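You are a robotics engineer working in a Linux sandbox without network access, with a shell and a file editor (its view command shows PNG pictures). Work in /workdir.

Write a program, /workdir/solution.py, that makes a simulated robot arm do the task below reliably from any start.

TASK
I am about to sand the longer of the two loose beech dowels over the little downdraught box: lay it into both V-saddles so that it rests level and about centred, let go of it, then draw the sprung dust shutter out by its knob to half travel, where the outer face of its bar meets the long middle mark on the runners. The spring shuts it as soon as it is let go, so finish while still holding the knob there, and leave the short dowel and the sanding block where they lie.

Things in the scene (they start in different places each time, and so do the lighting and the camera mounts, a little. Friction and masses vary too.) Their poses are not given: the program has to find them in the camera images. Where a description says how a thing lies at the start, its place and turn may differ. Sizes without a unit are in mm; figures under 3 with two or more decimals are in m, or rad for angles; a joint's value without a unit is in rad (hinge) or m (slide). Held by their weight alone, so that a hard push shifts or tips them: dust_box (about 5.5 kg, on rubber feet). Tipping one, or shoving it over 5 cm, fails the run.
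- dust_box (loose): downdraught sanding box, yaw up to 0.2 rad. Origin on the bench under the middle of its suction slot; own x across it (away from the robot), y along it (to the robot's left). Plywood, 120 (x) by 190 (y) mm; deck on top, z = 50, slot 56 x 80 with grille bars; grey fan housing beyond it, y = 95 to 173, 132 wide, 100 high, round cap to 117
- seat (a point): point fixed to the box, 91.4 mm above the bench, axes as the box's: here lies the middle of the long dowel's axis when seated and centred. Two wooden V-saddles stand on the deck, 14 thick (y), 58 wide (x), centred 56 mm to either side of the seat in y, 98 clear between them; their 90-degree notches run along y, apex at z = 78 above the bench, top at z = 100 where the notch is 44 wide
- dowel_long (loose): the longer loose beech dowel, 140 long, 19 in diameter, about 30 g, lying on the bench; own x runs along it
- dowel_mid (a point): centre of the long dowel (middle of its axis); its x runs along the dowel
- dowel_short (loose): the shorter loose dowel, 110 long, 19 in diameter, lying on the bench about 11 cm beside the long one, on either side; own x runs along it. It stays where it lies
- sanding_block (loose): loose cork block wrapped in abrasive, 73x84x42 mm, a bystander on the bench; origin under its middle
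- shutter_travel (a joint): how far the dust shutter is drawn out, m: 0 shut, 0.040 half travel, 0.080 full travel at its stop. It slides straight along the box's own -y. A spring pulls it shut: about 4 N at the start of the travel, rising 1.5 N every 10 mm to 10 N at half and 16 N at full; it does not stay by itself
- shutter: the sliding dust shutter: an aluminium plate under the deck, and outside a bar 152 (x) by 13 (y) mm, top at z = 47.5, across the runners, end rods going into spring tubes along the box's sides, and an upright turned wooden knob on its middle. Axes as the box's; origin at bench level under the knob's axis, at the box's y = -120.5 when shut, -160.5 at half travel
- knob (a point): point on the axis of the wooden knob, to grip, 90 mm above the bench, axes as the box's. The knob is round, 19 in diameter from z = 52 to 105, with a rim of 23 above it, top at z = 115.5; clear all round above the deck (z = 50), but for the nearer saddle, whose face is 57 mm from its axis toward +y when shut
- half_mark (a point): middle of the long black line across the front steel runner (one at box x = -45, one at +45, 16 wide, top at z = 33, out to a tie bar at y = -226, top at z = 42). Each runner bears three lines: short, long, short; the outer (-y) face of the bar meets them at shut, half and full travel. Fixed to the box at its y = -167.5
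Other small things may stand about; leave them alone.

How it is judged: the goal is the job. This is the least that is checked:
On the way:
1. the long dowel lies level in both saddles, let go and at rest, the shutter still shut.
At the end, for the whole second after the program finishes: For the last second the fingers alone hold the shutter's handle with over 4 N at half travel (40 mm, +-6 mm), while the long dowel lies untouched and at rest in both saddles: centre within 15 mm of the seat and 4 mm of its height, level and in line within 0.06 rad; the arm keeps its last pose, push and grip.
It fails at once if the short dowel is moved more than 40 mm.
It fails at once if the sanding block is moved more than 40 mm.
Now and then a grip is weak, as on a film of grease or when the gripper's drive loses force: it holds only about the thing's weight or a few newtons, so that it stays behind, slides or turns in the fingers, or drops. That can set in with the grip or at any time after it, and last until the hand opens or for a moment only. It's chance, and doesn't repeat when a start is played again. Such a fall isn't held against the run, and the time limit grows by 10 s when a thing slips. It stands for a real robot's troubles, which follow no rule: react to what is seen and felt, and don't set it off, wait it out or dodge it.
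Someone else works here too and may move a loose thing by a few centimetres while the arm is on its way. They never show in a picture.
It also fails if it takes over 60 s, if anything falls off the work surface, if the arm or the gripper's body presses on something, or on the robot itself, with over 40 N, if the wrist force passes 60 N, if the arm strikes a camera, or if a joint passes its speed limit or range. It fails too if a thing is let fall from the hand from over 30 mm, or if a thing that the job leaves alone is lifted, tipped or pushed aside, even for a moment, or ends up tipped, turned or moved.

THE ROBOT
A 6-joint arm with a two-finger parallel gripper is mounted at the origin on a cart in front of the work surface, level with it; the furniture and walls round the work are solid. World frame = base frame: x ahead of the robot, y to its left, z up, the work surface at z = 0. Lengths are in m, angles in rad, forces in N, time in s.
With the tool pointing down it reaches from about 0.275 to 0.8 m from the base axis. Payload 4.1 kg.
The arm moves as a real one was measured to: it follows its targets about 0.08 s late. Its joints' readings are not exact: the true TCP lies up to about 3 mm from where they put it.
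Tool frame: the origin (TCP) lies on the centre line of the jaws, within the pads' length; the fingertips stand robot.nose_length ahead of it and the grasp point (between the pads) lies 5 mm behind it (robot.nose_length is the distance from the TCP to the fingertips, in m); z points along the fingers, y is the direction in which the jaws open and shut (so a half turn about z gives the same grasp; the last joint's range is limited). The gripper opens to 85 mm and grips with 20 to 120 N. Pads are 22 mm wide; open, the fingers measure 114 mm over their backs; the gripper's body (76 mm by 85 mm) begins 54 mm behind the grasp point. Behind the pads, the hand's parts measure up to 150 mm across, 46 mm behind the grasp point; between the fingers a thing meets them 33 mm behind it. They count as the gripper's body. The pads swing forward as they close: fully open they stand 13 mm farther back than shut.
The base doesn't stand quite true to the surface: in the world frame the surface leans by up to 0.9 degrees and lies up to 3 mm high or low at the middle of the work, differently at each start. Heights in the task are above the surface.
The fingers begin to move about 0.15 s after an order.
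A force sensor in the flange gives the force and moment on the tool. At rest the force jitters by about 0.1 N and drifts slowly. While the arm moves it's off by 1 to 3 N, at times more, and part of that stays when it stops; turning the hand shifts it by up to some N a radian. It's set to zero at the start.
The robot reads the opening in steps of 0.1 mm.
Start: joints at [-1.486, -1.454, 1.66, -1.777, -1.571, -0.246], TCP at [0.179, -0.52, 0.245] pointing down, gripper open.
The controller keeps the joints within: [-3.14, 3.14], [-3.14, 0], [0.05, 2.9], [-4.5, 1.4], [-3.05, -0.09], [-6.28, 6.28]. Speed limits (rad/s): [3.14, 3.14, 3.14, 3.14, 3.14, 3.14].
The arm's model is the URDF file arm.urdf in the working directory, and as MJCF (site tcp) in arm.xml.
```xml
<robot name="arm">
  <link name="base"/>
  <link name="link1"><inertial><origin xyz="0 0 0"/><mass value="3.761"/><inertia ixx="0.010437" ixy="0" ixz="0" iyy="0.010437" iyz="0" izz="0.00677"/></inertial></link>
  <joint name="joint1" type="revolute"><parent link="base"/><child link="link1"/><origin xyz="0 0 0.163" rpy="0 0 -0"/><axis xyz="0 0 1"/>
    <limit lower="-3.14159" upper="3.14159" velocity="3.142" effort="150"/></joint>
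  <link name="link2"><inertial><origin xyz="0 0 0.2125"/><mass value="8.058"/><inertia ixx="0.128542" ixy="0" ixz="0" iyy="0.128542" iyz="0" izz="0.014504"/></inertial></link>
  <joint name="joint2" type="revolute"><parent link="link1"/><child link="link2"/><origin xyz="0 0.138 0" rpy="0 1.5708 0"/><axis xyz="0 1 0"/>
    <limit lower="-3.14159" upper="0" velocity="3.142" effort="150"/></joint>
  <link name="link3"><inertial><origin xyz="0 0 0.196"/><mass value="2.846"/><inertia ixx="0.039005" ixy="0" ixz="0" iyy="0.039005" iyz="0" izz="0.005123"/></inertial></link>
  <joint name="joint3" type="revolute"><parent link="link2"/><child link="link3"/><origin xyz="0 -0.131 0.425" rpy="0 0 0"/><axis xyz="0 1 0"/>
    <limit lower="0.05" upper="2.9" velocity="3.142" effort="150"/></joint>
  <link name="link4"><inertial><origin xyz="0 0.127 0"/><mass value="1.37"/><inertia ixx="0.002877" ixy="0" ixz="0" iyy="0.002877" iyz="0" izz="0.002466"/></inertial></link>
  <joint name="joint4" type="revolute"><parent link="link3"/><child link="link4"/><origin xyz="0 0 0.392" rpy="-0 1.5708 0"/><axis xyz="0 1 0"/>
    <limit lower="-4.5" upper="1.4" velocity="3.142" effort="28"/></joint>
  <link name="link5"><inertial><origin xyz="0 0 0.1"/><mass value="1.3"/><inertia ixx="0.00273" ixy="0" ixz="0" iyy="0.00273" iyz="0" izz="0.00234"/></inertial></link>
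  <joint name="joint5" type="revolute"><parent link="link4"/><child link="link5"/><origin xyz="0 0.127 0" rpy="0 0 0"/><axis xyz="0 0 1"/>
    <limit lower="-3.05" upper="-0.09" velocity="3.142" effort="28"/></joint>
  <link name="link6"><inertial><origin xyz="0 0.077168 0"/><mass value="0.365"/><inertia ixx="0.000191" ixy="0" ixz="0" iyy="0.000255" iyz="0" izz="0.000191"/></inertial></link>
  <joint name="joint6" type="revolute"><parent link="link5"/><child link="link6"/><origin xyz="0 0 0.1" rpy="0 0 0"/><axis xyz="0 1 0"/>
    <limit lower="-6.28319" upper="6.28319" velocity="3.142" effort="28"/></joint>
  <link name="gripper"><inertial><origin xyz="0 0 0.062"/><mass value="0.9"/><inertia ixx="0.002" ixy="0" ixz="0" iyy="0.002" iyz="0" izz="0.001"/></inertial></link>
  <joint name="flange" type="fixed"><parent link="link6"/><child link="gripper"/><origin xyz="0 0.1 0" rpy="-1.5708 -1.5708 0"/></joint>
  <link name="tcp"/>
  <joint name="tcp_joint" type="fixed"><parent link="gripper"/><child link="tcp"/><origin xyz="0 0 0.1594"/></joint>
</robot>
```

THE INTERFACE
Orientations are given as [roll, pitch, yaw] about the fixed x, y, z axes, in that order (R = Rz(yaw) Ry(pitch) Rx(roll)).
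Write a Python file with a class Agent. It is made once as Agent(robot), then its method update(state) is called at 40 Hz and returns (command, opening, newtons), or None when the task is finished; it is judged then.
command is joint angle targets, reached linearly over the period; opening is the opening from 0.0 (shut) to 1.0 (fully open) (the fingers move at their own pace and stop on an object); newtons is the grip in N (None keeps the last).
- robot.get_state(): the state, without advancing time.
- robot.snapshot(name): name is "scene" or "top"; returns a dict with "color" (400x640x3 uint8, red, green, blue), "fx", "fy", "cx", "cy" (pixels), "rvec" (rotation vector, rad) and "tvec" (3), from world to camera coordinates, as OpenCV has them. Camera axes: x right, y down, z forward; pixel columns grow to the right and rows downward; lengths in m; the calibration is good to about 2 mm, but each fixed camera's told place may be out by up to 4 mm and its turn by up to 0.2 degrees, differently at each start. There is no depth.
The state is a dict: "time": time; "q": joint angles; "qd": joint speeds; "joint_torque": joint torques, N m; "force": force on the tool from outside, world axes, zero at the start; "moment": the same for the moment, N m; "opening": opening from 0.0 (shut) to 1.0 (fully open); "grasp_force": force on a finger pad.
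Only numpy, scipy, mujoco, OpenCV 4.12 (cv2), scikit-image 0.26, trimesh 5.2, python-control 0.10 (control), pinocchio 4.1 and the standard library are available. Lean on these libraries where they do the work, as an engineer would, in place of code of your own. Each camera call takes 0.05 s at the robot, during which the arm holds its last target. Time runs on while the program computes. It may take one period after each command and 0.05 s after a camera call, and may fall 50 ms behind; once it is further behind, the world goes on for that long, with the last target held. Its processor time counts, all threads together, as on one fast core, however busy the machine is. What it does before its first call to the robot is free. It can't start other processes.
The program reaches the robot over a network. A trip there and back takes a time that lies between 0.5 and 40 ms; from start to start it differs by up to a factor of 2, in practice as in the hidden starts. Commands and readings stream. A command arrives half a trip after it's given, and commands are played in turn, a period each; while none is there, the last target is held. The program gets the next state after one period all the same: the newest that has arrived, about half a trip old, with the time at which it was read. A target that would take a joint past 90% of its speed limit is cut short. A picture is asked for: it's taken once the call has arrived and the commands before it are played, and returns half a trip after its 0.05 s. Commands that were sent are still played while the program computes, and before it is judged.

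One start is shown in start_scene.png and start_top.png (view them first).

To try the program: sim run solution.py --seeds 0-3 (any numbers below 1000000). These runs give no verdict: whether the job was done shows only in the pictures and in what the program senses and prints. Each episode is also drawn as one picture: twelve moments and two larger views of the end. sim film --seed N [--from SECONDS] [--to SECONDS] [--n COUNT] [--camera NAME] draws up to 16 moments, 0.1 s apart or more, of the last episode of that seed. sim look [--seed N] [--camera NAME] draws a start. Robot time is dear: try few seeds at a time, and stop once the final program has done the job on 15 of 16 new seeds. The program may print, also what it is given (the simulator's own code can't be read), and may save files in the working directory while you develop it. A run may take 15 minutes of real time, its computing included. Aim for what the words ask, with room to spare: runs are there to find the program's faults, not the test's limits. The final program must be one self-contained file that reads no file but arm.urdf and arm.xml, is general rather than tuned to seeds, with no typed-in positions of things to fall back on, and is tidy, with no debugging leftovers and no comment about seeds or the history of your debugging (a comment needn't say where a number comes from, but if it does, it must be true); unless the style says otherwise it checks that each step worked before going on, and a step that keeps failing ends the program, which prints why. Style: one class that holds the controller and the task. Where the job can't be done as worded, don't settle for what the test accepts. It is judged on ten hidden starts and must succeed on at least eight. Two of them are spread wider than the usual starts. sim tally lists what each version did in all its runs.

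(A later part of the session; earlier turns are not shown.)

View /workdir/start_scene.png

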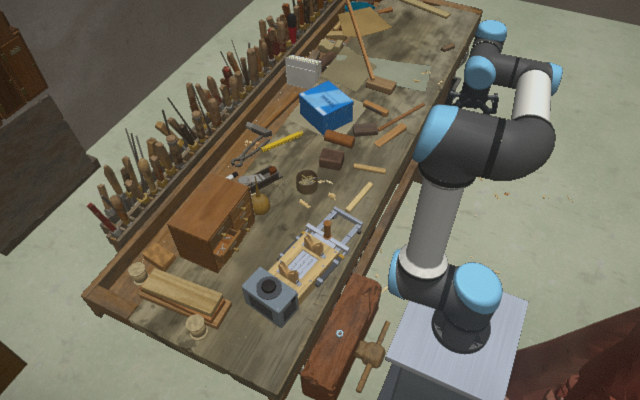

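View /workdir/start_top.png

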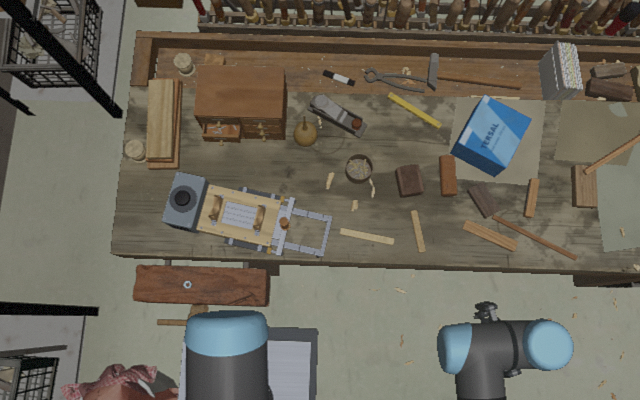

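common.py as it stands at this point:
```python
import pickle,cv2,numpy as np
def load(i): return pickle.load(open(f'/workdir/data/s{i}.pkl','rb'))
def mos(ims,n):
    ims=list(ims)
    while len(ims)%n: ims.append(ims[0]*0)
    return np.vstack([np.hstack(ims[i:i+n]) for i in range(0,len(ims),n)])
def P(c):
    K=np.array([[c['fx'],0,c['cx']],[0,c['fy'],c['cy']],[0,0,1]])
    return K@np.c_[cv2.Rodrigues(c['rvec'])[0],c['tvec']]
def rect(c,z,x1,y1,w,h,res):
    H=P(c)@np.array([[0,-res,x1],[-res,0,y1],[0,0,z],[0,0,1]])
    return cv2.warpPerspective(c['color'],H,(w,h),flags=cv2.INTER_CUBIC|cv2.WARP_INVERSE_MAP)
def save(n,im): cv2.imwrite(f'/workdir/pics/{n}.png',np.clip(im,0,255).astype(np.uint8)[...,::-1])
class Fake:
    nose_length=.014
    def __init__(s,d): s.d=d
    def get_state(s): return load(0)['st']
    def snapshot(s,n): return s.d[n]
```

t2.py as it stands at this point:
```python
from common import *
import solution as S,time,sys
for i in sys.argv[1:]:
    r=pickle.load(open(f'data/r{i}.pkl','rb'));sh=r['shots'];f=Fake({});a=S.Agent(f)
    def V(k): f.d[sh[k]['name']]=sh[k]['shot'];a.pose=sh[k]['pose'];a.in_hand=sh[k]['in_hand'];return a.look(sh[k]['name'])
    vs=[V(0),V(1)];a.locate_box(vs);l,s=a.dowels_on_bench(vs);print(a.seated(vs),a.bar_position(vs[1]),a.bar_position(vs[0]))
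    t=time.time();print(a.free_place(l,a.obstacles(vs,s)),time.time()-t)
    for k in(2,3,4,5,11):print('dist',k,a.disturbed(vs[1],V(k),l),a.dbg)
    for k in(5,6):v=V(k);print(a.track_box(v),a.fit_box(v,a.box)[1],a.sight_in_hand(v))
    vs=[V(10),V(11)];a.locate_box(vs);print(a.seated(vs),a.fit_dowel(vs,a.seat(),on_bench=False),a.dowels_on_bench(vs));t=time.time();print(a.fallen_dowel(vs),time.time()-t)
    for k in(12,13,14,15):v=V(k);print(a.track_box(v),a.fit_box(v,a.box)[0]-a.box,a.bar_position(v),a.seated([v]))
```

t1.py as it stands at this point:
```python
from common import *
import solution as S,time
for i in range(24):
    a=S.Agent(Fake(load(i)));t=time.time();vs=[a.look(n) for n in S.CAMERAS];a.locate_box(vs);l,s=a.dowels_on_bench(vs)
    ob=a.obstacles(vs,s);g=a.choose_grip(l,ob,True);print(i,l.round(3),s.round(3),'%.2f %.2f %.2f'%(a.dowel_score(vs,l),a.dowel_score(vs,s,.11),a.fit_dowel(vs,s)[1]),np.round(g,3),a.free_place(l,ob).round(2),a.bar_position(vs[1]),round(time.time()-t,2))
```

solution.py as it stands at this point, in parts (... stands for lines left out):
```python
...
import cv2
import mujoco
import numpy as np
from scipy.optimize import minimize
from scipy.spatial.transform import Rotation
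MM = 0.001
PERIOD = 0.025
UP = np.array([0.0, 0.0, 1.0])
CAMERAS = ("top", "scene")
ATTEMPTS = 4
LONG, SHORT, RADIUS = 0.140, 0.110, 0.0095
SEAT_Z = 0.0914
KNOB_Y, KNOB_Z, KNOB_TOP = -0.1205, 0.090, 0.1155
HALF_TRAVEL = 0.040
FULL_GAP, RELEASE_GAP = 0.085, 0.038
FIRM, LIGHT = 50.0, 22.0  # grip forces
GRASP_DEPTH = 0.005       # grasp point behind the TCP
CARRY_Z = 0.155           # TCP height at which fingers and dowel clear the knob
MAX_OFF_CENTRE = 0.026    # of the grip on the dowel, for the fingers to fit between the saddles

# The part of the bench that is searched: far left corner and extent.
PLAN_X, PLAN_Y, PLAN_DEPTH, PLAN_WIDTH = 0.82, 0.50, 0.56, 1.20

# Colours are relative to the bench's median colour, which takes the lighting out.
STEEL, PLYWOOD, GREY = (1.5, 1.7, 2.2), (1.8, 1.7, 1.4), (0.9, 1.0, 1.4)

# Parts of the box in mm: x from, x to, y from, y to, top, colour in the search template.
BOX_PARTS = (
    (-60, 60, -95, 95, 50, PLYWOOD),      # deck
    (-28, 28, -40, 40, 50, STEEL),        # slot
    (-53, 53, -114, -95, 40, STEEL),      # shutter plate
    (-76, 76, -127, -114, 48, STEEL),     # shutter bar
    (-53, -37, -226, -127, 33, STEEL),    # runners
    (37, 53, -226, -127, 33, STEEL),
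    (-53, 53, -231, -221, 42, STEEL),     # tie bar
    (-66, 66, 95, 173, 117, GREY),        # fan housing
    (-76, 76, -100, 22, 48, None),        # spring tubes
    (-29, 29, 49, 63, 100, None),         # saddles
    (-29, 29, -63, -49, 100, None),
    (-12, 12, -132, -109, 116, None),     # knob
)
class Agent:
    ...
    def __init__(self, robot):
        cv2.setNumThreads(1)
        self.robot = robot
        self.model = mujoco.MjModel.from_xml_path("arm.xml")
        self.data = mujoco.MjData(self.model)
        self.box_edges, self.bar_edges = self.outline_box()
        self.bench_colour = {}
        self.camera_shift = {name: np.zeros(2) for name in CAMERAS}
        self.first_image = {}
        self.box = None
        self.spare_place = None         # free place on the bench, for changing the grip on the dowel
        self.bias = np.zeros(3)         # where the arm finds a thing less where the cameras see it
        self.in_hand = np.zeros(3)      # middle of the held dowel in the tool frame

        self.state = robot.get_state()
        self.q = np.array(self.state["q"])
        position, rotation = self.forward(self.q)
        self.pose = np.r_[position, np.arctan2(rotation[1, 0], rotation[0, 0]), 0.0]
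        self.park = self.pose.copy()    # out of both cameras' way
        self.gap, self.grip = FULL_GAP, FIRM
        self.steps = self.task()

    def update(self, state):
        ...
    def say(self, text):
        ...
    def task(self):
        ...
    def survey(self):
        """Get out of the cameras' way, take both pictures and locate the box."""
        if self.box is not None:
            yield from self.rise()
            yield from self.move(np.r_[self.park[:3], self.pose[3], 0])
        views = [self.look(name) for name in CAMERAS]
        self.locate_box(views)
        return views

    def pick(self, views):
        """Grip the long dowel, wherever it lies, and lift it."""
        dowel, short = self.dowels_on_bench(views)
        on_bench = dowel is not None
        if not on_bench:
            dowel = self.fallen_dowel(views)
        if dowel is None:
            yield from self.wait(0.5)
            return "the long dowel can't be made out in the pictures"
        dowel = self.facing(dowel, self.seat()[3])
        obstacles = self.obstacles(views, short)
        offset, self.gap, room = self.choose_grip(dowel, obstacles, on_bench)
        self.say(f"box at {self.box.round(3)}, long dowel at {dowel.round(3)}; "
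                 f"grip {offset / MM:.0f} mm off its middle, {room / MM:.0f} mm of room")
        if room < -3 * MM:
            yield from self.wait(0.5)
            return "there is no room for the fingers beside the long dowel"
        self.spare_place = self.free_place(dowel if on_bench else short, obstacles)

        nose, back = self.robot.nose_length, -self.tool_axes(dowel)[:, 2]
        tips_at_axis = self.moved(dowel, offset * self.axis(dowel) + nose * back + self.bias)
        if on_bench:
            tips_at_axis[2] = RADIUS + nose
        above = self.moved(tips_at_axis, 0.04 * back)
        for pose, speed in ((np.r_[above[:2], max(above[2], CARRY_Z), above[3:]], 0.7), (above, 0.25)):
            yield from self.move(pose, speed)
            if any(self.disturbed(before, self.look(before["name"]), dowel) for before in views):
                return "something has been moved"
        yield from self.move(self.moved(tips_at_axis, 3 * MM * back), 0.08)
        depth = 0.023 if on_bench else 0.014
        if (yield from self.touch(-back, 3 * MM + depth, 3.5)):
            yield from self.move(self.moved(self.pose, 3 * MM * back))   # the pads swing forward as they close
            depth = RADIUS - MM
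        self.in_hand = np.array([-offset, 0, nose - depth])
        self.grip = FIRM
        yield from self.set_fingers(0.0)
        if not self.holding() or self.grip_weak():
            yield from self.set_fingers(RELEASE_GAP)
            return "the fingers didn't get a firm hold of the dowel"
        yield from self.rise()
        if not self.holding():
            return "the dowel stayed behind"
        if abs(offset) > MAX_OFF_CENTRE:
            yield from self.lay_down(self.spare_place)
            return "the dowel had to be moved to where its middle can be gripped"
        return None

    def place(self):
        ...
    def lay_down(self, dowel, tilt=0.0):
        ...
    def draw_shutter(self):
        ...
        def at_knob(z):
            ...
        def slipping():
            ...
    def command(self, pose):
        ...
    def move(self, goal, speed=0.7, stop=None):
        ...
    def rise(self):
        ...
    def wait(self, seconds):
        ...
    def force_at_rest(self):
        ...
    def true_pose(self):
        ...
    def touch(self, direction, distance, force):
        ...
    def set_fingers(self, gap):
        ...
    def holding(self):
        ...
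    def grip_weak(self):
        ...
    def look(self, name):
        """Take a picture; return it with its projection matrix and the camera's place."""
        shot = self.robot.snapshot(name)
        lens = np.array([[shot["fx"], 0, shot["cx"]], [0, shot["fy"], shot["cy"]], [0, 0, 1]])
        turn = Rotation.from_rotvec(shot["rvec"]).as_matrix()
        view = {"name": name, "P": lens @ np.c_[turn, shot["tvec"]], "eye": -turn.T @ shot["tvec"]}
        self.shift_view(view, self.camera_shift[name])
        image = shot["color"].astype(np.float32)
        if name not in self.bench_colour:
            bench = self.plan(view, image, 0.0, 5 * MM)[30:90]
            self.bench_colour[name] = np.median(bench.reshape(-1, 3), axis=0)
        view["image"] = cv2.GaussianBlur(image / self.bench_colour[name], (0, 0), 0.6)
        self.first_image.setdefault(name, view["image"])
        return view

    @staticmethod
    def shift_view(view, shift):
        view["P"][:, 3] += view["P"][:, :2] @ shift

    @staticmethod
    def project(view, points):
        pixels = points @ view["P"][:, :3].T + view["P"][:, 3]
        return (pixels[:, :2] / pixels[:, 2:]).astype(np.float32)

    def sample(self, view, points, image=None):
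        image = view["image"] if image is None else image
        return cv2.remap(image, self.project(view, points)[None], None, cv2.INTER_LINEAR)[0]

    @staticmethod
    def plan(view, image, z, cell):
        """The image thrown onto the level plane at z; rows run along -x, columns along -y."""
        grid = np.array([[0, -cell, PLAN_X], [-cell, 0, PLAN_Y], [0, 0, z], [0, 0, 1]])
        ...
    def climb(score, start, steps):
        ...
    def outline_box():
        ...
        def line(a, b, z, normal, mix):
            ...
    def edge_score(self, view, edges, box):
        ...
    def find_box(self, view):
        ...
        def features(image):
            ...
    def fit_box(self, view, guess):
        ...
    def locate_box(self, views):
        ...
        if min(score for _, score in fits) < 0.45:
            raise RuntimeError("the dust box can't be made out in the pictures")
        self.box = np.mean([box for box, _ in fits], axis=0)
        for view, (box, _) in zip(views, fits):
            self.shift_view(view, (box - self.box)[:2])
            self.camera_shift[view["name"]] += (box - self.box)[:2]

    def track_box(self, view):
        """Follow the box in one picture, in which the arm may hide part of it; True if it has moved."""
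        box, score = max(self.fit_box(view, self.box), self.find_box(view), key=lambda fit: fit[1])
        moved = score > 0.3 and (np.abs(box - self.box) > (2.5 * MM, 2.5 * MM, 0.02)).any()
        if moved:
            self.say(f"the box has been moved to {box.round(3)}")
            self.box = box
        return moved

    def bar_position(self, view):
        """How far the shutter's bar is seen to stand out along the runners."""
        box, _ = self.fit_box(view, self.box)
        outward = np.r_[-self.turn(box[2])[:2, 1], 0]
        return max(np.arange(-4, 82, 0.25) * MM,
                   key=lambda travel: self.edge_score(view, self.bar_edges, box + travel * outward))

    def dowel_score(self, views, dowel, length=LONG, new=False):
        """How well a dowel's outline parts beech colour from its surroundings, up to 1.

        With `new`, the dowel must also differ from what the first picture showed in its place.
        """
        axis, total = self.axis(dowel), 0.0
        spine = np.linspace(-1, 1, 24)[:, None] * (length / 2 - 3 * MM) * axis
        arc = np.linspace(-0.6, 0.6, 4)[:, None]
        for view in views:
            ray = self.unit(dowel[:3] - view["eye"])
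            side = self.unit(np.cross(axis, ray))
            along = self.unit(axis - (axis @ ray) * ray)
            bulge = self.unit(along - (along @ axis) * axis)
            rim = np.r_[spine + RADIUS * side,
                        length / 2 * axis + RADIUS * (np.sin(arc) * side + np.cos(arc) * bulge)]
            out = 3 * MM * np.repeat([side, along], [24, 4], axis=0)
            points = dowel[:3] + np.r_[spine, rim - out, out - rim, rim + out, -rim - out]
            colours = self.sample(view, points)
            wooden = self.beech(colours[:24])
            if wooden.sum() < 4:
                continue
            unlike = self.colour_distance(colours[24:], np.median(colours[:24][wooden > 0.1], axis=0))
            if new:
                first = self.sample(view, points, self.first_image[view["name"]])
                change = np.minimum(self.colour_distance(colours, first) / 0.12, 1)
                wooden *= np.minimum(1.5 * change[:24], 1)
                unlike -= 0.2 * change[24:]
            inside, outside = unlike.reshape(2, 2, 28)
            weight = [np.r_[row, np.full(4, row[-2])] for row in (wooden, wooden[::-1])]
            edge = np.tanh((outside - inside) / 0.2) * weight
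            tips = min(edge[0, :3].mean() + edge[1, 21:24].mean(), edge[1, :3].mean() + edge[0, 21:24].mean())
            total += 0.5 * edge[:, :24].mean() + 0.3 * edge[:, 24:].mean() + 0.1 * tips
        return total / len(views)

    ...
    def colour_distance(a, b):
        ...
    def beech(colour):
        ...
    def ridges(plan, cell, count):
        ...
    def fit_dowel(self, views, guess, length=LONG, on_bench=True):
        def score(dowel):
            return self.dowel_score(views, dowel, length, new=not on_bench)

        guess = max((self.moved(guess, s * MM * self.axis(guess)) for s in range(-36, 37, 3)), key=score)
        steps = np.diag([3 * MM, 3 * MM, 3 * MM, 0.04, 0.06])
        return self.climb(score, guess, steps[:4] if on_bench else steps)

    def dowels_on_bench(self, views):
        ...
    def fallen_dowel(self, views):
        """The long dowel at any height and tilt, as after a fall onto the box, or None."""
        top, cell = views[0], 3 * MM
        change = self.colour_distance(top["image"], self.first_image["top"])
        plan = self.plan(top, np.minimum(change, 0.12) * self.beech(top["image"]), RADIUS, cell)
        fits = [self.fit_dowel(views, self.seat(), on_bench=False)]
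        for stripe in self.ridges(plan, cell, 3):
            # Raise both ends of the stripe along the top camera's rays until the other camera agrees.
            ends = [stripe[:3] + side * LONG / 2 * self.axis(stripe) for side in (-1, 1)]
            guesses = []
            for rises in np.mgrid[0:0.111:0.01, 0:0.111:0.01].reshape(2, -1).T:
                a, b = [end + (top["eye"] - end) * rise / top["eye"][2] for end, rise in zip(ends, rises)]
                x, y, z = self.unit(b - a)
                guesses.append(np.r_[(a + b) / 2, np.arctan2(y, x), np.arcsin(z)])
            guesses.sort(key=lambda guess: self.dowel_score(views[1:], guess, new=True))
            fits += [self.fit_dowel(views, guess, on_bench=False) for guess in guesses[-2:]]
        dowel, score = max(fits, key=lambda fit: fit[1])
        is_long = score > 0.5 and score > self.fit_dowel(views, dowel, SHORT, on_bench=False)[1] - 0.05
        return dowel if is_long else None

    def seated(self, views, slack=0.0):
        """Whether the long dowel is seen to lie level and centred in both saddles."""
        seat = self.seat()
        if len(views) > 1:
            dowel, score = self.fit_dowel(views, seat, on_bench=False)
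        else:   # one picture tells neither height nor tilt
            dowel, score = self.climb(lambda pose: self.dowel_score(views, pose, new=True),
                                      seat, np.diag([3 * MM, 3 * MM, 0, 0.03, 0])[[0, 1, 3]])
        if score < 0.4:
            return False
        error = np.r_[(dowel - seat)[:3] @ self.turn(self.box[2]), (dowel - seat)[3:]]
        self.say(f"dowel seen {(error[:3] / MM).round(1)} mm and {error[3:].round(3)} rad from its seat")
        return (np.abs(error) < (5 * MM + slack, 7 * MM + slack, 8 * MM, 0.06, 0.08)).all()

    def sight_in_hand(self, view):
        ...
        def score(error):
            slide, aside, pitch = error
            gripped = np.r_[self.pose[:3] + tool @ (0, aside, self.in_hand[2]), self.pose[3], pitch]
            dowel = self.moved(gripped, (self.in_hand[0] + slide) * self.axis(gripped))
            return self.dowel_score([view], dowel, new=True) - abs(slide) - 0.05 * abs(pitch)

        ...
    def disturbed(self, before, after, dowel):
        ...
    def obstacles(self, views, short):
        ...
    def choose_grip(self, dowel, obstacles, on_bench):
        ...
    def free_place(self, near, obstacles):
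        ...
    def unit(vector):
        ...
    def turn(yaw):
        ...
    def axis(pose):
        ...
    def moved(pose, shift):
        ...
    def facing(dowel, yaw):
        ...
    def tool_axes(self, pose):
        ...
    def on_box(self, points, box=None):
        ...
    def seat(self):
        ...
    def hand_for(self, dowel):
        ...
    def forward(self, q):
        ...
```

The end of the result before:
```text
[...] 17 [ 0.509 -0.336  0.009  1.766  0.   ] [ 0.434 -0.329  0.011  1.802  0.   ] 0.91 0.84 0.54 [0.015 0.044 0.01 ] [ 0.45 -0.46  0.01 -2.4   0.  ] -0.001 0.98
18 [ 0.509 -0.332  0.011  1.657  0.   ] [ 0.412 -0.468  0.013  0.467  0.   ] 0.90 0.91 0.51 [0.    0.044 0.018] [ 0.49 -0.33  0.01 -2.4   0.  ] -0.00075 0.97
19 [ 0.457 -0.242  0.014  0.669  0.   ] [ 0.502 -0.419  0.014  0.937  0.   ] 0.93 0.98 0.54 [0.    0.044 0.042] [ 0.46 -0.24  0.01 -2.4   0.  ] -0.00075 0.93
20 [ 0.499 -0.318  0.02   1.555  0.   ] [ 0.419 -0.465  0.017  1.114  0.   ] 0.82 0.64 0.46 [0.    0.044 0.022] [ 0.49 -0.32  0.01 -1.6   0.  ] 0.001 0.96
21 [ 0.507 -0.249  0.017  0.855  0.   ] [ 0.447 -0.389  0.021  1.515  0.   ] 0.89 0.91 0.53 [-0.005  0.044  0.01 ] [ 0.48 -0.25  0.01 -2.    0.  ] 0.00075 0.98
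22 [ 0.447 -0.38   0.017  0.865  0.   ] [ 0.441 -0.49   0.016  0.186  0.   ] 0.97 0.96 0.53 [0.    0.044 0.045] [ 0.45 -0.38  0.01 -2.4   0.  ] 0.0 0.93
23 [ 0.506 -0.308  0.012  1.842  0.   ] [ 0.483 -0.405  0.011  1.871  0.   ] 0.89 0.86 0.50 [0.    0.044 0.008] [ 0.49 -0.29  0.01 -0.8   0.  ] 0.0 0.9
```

```bash
cd /workdir; python3 - <<'E'
from common import *
ims=[]
for i in (0,1):
  sh=pickle.load(open(f'data/r{i}.pkl','rb'))['shots']
  for a,b in((0,10),(1,11),(1,5),(1,15)):
    h=P(sh[a]['shot'])@np.r_[sh[7]['pose'][:3],1];u,v=(h[:2]/h[2]).astype(int)
    A,B=[sh[k]['shot']['color'][v-38:v+38,u-38:u+38].astype(np.float32) for k in(a,b)]
    ims.append(cv2.resize(np.vstack([B,128+3*(B-A)]),None,fx=6,fy=6,interpolation=cv2.INTER_NEAREST))
save('a',mos(ims,4))
E
```

View /workdir/pics/a.png

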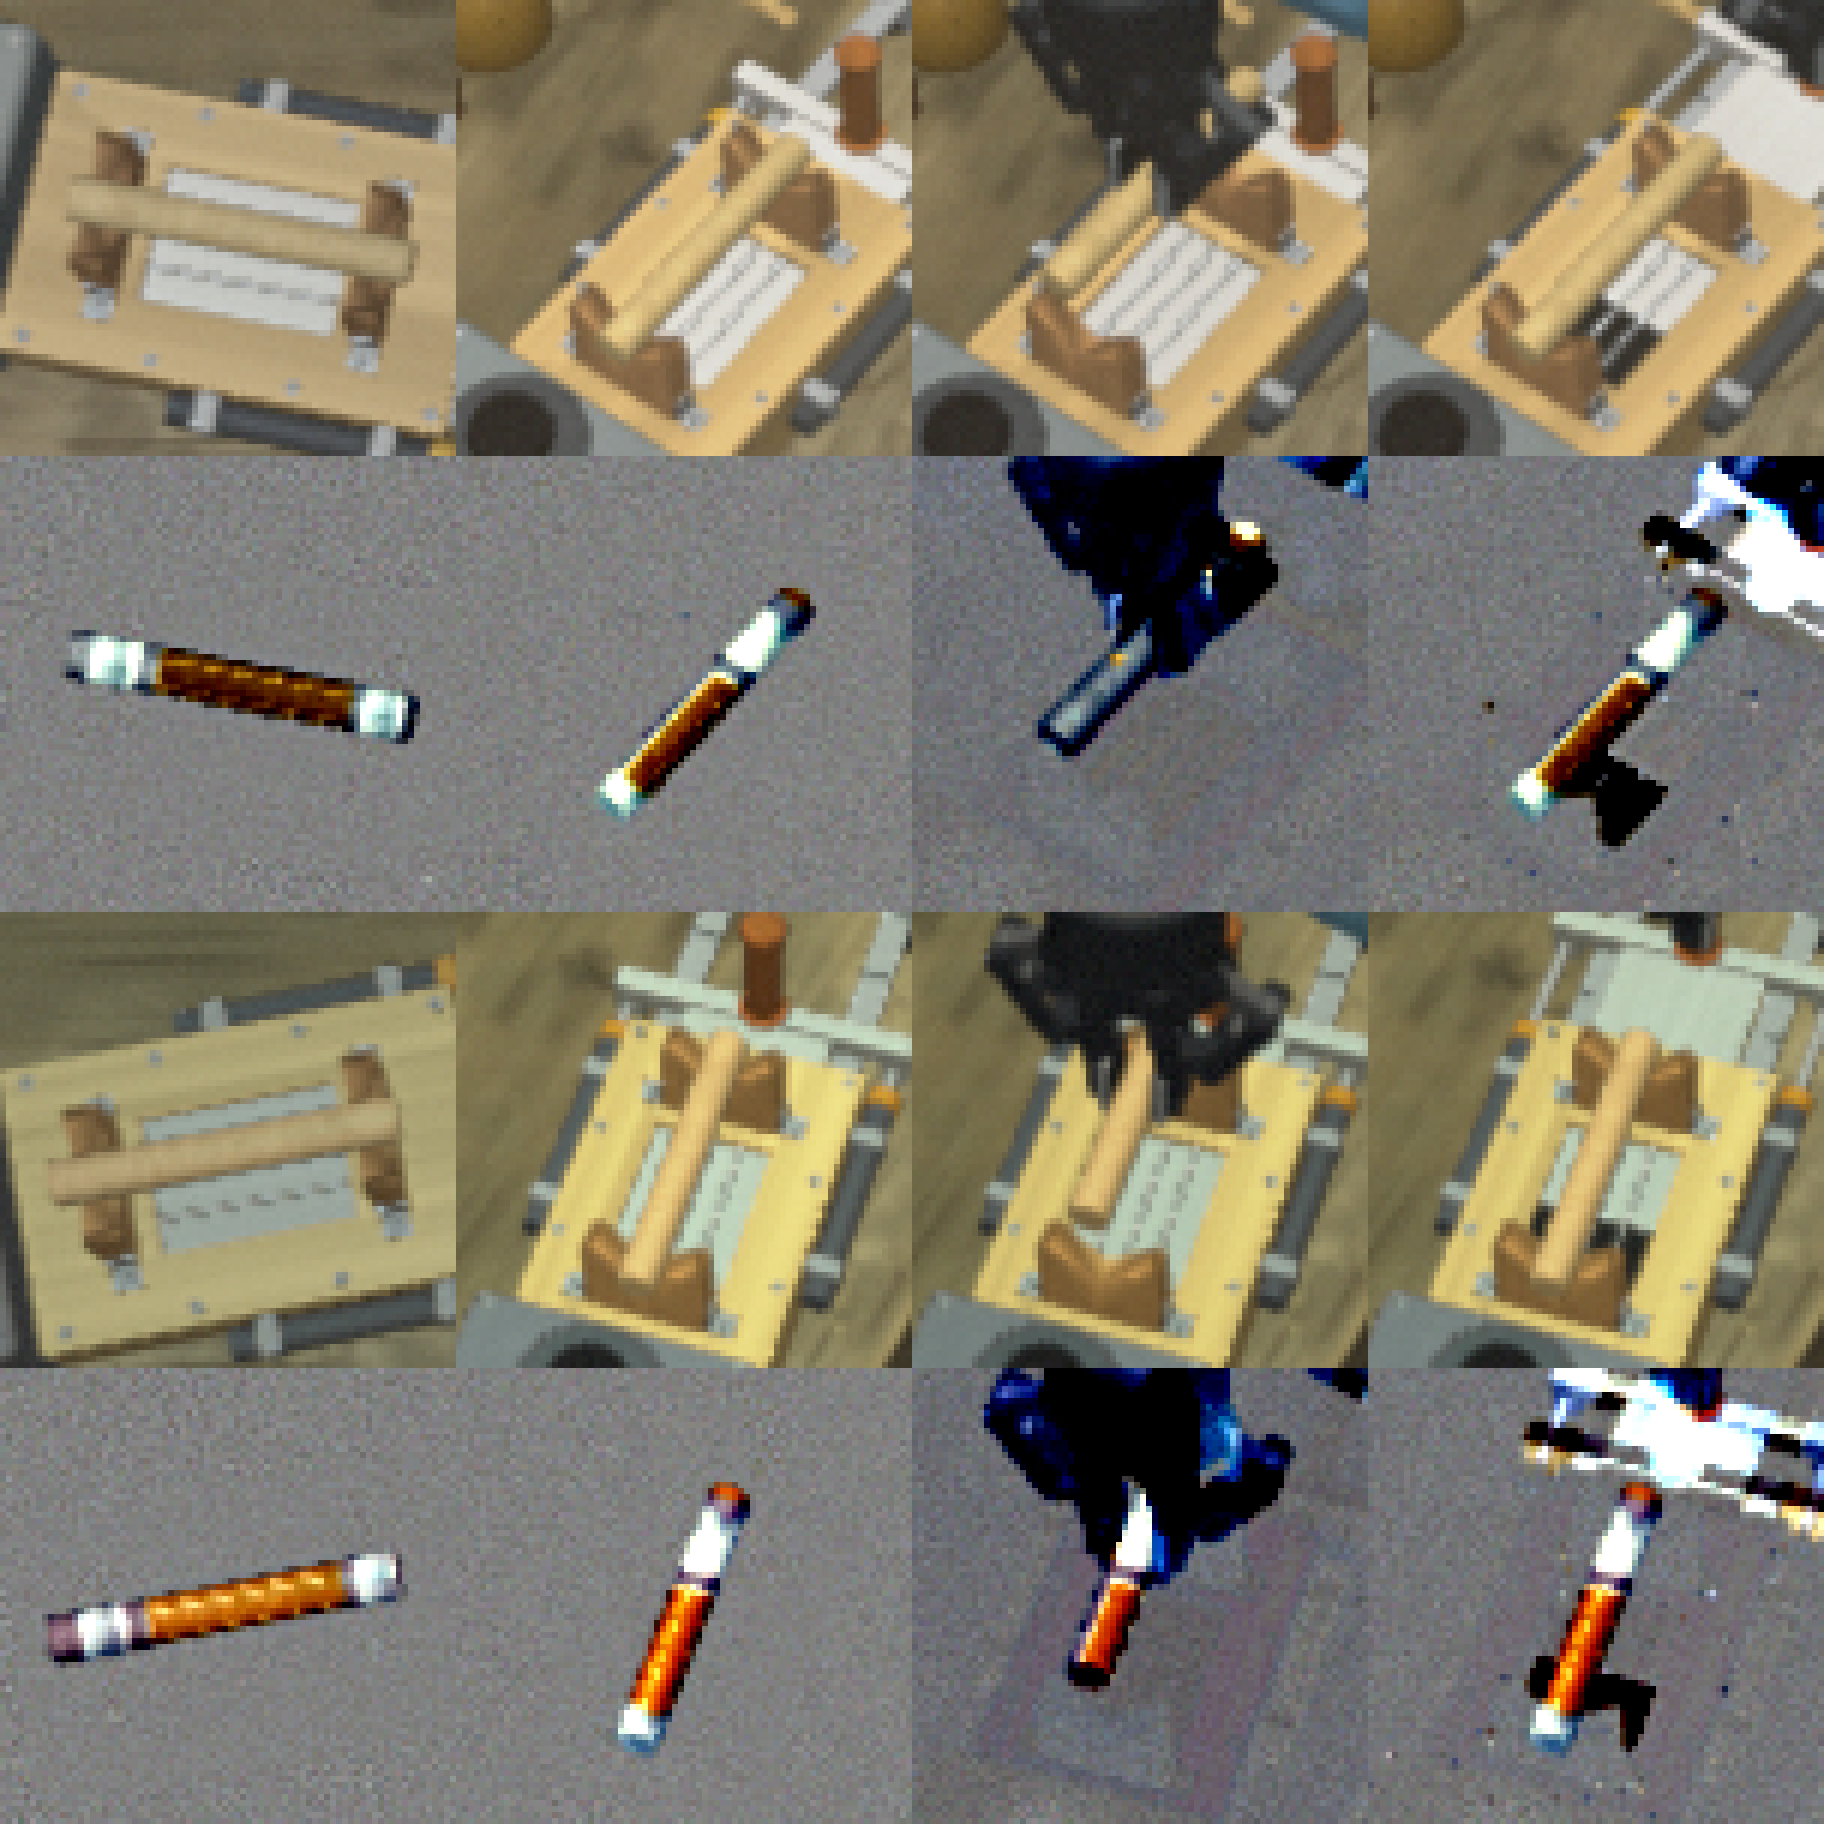

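```bash
cd /workdir; python3 - <<'E'
s=open('solution.py').read()
def between(s,a,b,new):
    i=s.index(a);j=s.index(b,i);return s[:i]+new+s[j:]
s=between(s,'    def dowel_score','    @staticmethod\n    def colour_distance','''    def outline_dowel(self, view, dowel, length):
        """Points just inside and just outside a dowel's outline as a camera sees it.

        Indexed by inside or outside, by half of the outline, then 24 along a side and 4 on an end.
        """
        axis = self.axis(dowel)
        ray = self.unit(dowel[:3] - view["eye"])
        side = self.unit(np.cross(axis, ray))
        along = self.unit(axis - (axis @ ray) * ray)
        bulge = self.unit(along - (along @ axis) * axis)
        arc = np.array([[-0.6], [-0.2], [0.2], [0.6]])
        rim = np.vstack([np.linspace(-1, 1, 24)[:, None] * (length / 2 - 3 * MM) * axis + RADIUS * side,
                         length / 2 * axis + RADIUS * (np.sin(arc) * side + np.cos(arc) * bulge)])
        out = 3 * MM * np.repeat([side, along], [24, 4], axis=0)
        return dowel[:3] + np.array([[rim - out, out - rim], [rim + out, -rim - out]])

    @staticmethod
    def outline_score(edge):
        """Sum up the contrasts round an outline, to at most 1; the fainter tip counts extra."""
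        tip = min(edge[0, :3].mean() + edge[1, 21:24].mean(), edge[1, :3].mean() + edge[0, 21:24].mean())
        return 0.5 * edge[:, :24].mean() + 0.3 * edge[:, 24:].mean() + 0.1 * tip

    def colour_score(self, view, dowel, length=LONG):
        """How well a dowel's outline parts beech colour from its surroundings."""
        colours = self.sample(view, self.outline_dowel(view, dowel, length))
        wooden = self.beech(colours[0])
        if wooden.sum() < 8:
            return 0.0
        inside, outside = self.colour_distance(colours, np.median(colours[0][wooden > 0.1], axis=0))
        return self.outline_score(np.tanh((outside - inside) / 0.2) * wooden)

    def silhouette_score(self, view, dowel, length=LONG):
        """How well a dowel's outline fits what has appeared since the box was seen empty."""
        if "new" not in view:
            view["new"] = self.new_wood(view)
        inside, outside = self.sample(view, self.outline_dowel(view, dowel, length), "new")
        return self.outline_score(inside - outside)

    def new_wood(self, view):
        """The share of each pixel covered by wood that wasn't there when the box was seen empty."""
        def deck_to_picture(box):
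            return view["P"] @ np.r_[np.c_[self.turn(box[2])[:, :2], (*box[:2], 0.05)], [(0, 0, 1)]]

        image, empty = view["sharp"], self.empty_views[view["name"]]["sharp"]
        motion = deck_to_picture(self.box) @ np.linalg.inv(deck_to_picture(self.empty_box))
        cover = 1.0
        for old in (empty, cv2.warpPerspective(empty, motion, empty.shape[1::-1])):
            contrast = np.maximum(np.linalg.norm(old - np.float32(BEECH), axis=2) / 2, 0.1)
            cover = np.minimum(cover, (np.linalg.norm(image - old, axis=2) - 0.05) / contrast)
        black = cv2.dilate((image[..., 0] < 0.65).astype(np.uint8) * (cover > 0.3), np.ones((3, 3), np.uint8))
        warm = image[..., 0] > 0.88 * image[..., 2]
        return cv2.GaussianBlur(np.maximum(cover, 0) * (warm & (black == 0)), (0, 0), 0.8)

''')
s=s.replace('''    def sample(self, view, points, image=None):
        image = view["image"] if image is None else image
        return cv2.remap(image, self.project(view, points)[None], None, cv2.INTER_LINEAR)[0]''','''    def sample(self, view, points, layer="image"):
        values = cv2.remap(view[layer], self.project(view, points.reshape(-1, 3))[None], None, cv2.INTER_LINEAR)
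        return values.reshape(points.shape[:-1] + view[layer].shape[2:])''')
s=between(s,'        if name not in self.bench_colour','        return view','''        if name in self.empty_views:   # follow the camera's exposure
            bench = image[::8, ::8] / (self.empty_views[name]["sharp"][::8, ::8] + 1e-3)
        else:
            bench = self.plan(view, image, 0.0, 5 * MM)[30:90]
        view["sharp"] = image / np.median(bench.reshape(-1, 3), axis=0)
        view["image"] = cv2.GaussianBlur(view["sharp"], (0, 0), 0.6)
''')
s=s.replace("        self.bench_colour = {}\n","").replace("        self.first_image = {}\n","        self.empty_views = {}           # pictures without a dowel on the box ...\n        self.empty_box = None           # ... and the box's pose in them\n")
s=s.replace("STEEL, PLYWOOD, GREY = (1.5, 1.7, 2.2), (1.8, 1.7, 1.4), (0.9, 1.0, 1.4)","STEEL, GREY = (1.5, 1.7, 2.2), (0.9, 1.0, 1.4)\nPLYWOOD, BEECH = (1.8, 1.7, 1.4), (1.6, 1.55, 1.45)")
s=s.replace('''        self.locate_box(views)
        return views
''','''        self.locate_box(views)
        if not self.empty_views:
            self.note_empty(views)
        return views
''').replace('''        if not on_bench:
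            dowel = self.fallen''','''        if on_bench:
            self.note_empty(views)
        else:
            dowel = self.fallen''').replace('''    def track_box''','''    def note_empty(self, views):
        self.empty_views, self.empty_box = dict(zip(CAMERAS, views)), self.box

    def track_box''')
s=s.replace('''        def score(dowel):
            return self.dowel_score(views, dowel, length, new=not on_bench)''','''        """Fit a dowel near a guess: level and by colour on the bench, by silhouette elsewhere."""
        measure = self.colour_score if on_bench else self.silhouette_score

        def score(dowel):
            return sum(measure(view, dowel, length) for view in views) / len(views)''')
s=s.replace("self.dowel_score(views[1:], guess, new=True)","self.silhouette_score(views[1], guess)").replace("self.dowel_score(views, pose, new=True)","self.silhouette_score(views[0], pose)").replace("self.dowel_score([view], dowel, new=True)","self.silhouette_score(view, dowel)")
s=between(s,'        change = self.colour_distance(top','        for stripe','''        fits = [self.fit_dowel(views, self.seat(), on_bench=False)]
        plan = self.plan(top, top["new"], RADIUS, cell)
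''')
open('solution.py','w').write(s)
E
sed -i 's/a.dowel_score(vs,l)/a.fit_dowel(vs,l)[1]/;s/a.dowel_score(vs,s,.11)/a.fit_dowel(vs,s,.11)[1]/' t1.py; sed -i 's/a.locate_box(vs);l,s/a.locate_box(vs);a.note_empty(vs);l,s/' t2.py; python3 t2.py 0 1; python3 t1.py | cut -c1-120
```

```text
False -0.00125 -0.00075
[ 0.44939459 -0.48253402  0.0095     -2.4         0.        ] 0.04548311233520508
dist 2 False 0
dist 3 False 0
dist 4 False 0
dist 5 False 4
dist 11 True 147
False 0.5892819511174169 [ 0.0004382   0.0025405  -0.01371841]
False 0.5053995390223414 [ 0.00280947  0.00218053 -0.09026297]
  0.0 s  dowel seen [-0.2 -3.6  2.7] mm and [ 0.026 -0.097] rad from its seat
False (array([ 0.48853783,  0.00482487,  0.09406389, -1.74122163, -0.09703127]), np.float64(0.6654744148254395)) (None, array([ 0.48116185, -0.31023072,  0.01015344,  2.37365569,  0.        ]))
[ 0.48853783  0.00482487  0.09406389 -1.74122163 -0.09703127] 0.4762699604034424
  0.0 s  dowel seen [ 0.8 -3.2  0. ] mm and [-0.005  0.   ] rad from its seat
False [-6.02850388e-05 -2.02982758e-04 -1.78725102e-03] -0.00125 True
  0.0 s  dowel seen [ 0.7 -2.9  0. ] mm and [-0.01  0.  ] rad from its seat
False [-1.38052080e-04 -3.37701860e-05 -2.12950997e-03] -0.00175 True
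  0.0 s  dowel seen [ 0.8 -3.5  0. ] mm and [-0.009  0.   ] rad from its seat
False [-0.00016155 -0.00013166 -0.00115546] 0.00125 True
  0.0 s  dowel seen [ 0.7 -3.1  0. ] mm and [-0.009  0.   ] rad from its seat
False [-1.68174222e-04 -7.97635032e-05 -4.21784604e-03] 0.039 True
False -0.001 -0.0015
[ 0.47814152 -0.39863413  0.0095     -2.          0.        ] 0.04834747314453125
dist 2 False 0
dist 3 False 0
dist 4 False 1
dist 5 True 13
dist 11 True 157
False 0.4453448225211696 [-0.004107   -0.00080689 -0.05662674]
False 0.40058449448227684 [-0.00112543 -0.00035758 -0.00565676]
  0.0 s  dowel seen [-0.8  2.5  7.9] mm and [ 0.027 -0.158] rad from its seat
False (array([ 0.45700756,  0.04997395,  0.09932404, -1.36444315, -0.15842146]), np.float64(0.6554089784622192)) (None, array([ 0.41063951, -0.25347332,  0.01351924,  2.10598528,  0.        ]))
[ 0.45700756  0.04997395  0.09932404 -1.36444315 -0.15842146] 0.5283865928649902
  0.0 s  dowel seen [1.  2.2 0. ] mm and [0. 0.] rad from its seat
False [ 1.49401248e-04 -4.38651671e-05  9.89072697e-04] -0.00125 True
  0.0 s  dowel seen [0.9 2.4 0. ] mm and [-0.  0.] rad from its seat
False [1.24404105e-04 5.55690259e-05 7.94616647e-04] -0.00125 True
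  0.0 s  dowel seen [0.9 2.5 0. ] mm and [0.002 0.   ] rad from its seat
False [1.75898521e-04 3.15783760e-05 3.79778459e-03] -0.0005 True
  0.0 s  dowel seen [1.  2.1 0. ] mm and [0.001 0.   ] rad from its seat
False [ 8.37829897e-05 -3.59368897e-04 -2.29464155e-04] 0.03825 True
0 [ 0.545 -0.403  0.01   2.88   0.   ] [ 0.481 -0.31   0.01   2.376  0.   ] 0.96 0.71 0.42 [0.    0.044 0.019] [ 0.45 -0
1 [ 0.484 -0.399  0.012  2.646  0.   ] [ 0.411 -0.253  0.014  2.11   0.   ] 0.89 0.87 0.51 [0.    0.044 0.028] [ 0.48 -0
2 [ 0.416 -0.364  0.005  2.243  0.   ] [ 0.503 -0.248  0.009  1.104  0.   ] 0.88 0.77 0.47 [0.    0.044 0.02 ] [ 0.41 -0
3 [ 0.465 -0.34   0.016  0.631  0.   ] [ 0.469 -0.216  0.012  0.384  0.   ] 0.88 0.64 0.41 [-0.03   0.044  0.009] [ 0.45
Traceback (most recent call last):
  File "/workdir/t1.py", line 5, in <module>
    ob=a.obstacles(vs,s);g=a.choose_grip(l,ob,True);print(i,l.round(3),s.round(3),'%.2f %.2f %.2f'%(a.fit_dowel(vs,l)[1],a.fit_dowel(vs,s,.11)[1],a.fit_dowel(vs,s)[1]),np.round(g,3),a.free_place(l,ob).round(2),a.bar_position(vs[1]),round(time.time()-t,2))
                           ~~~~~~~~~~~~~^^^^^^^^^^^
  File "/workdir/solution.py", line 674, in choose_grip
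    along, across, _ = ((obstacles - dowel[:3]) @ self.turn(dowel[3])).T
                                     ~~~~~^^^^
TypeError: 'NoneType' object is not subscriptable
```

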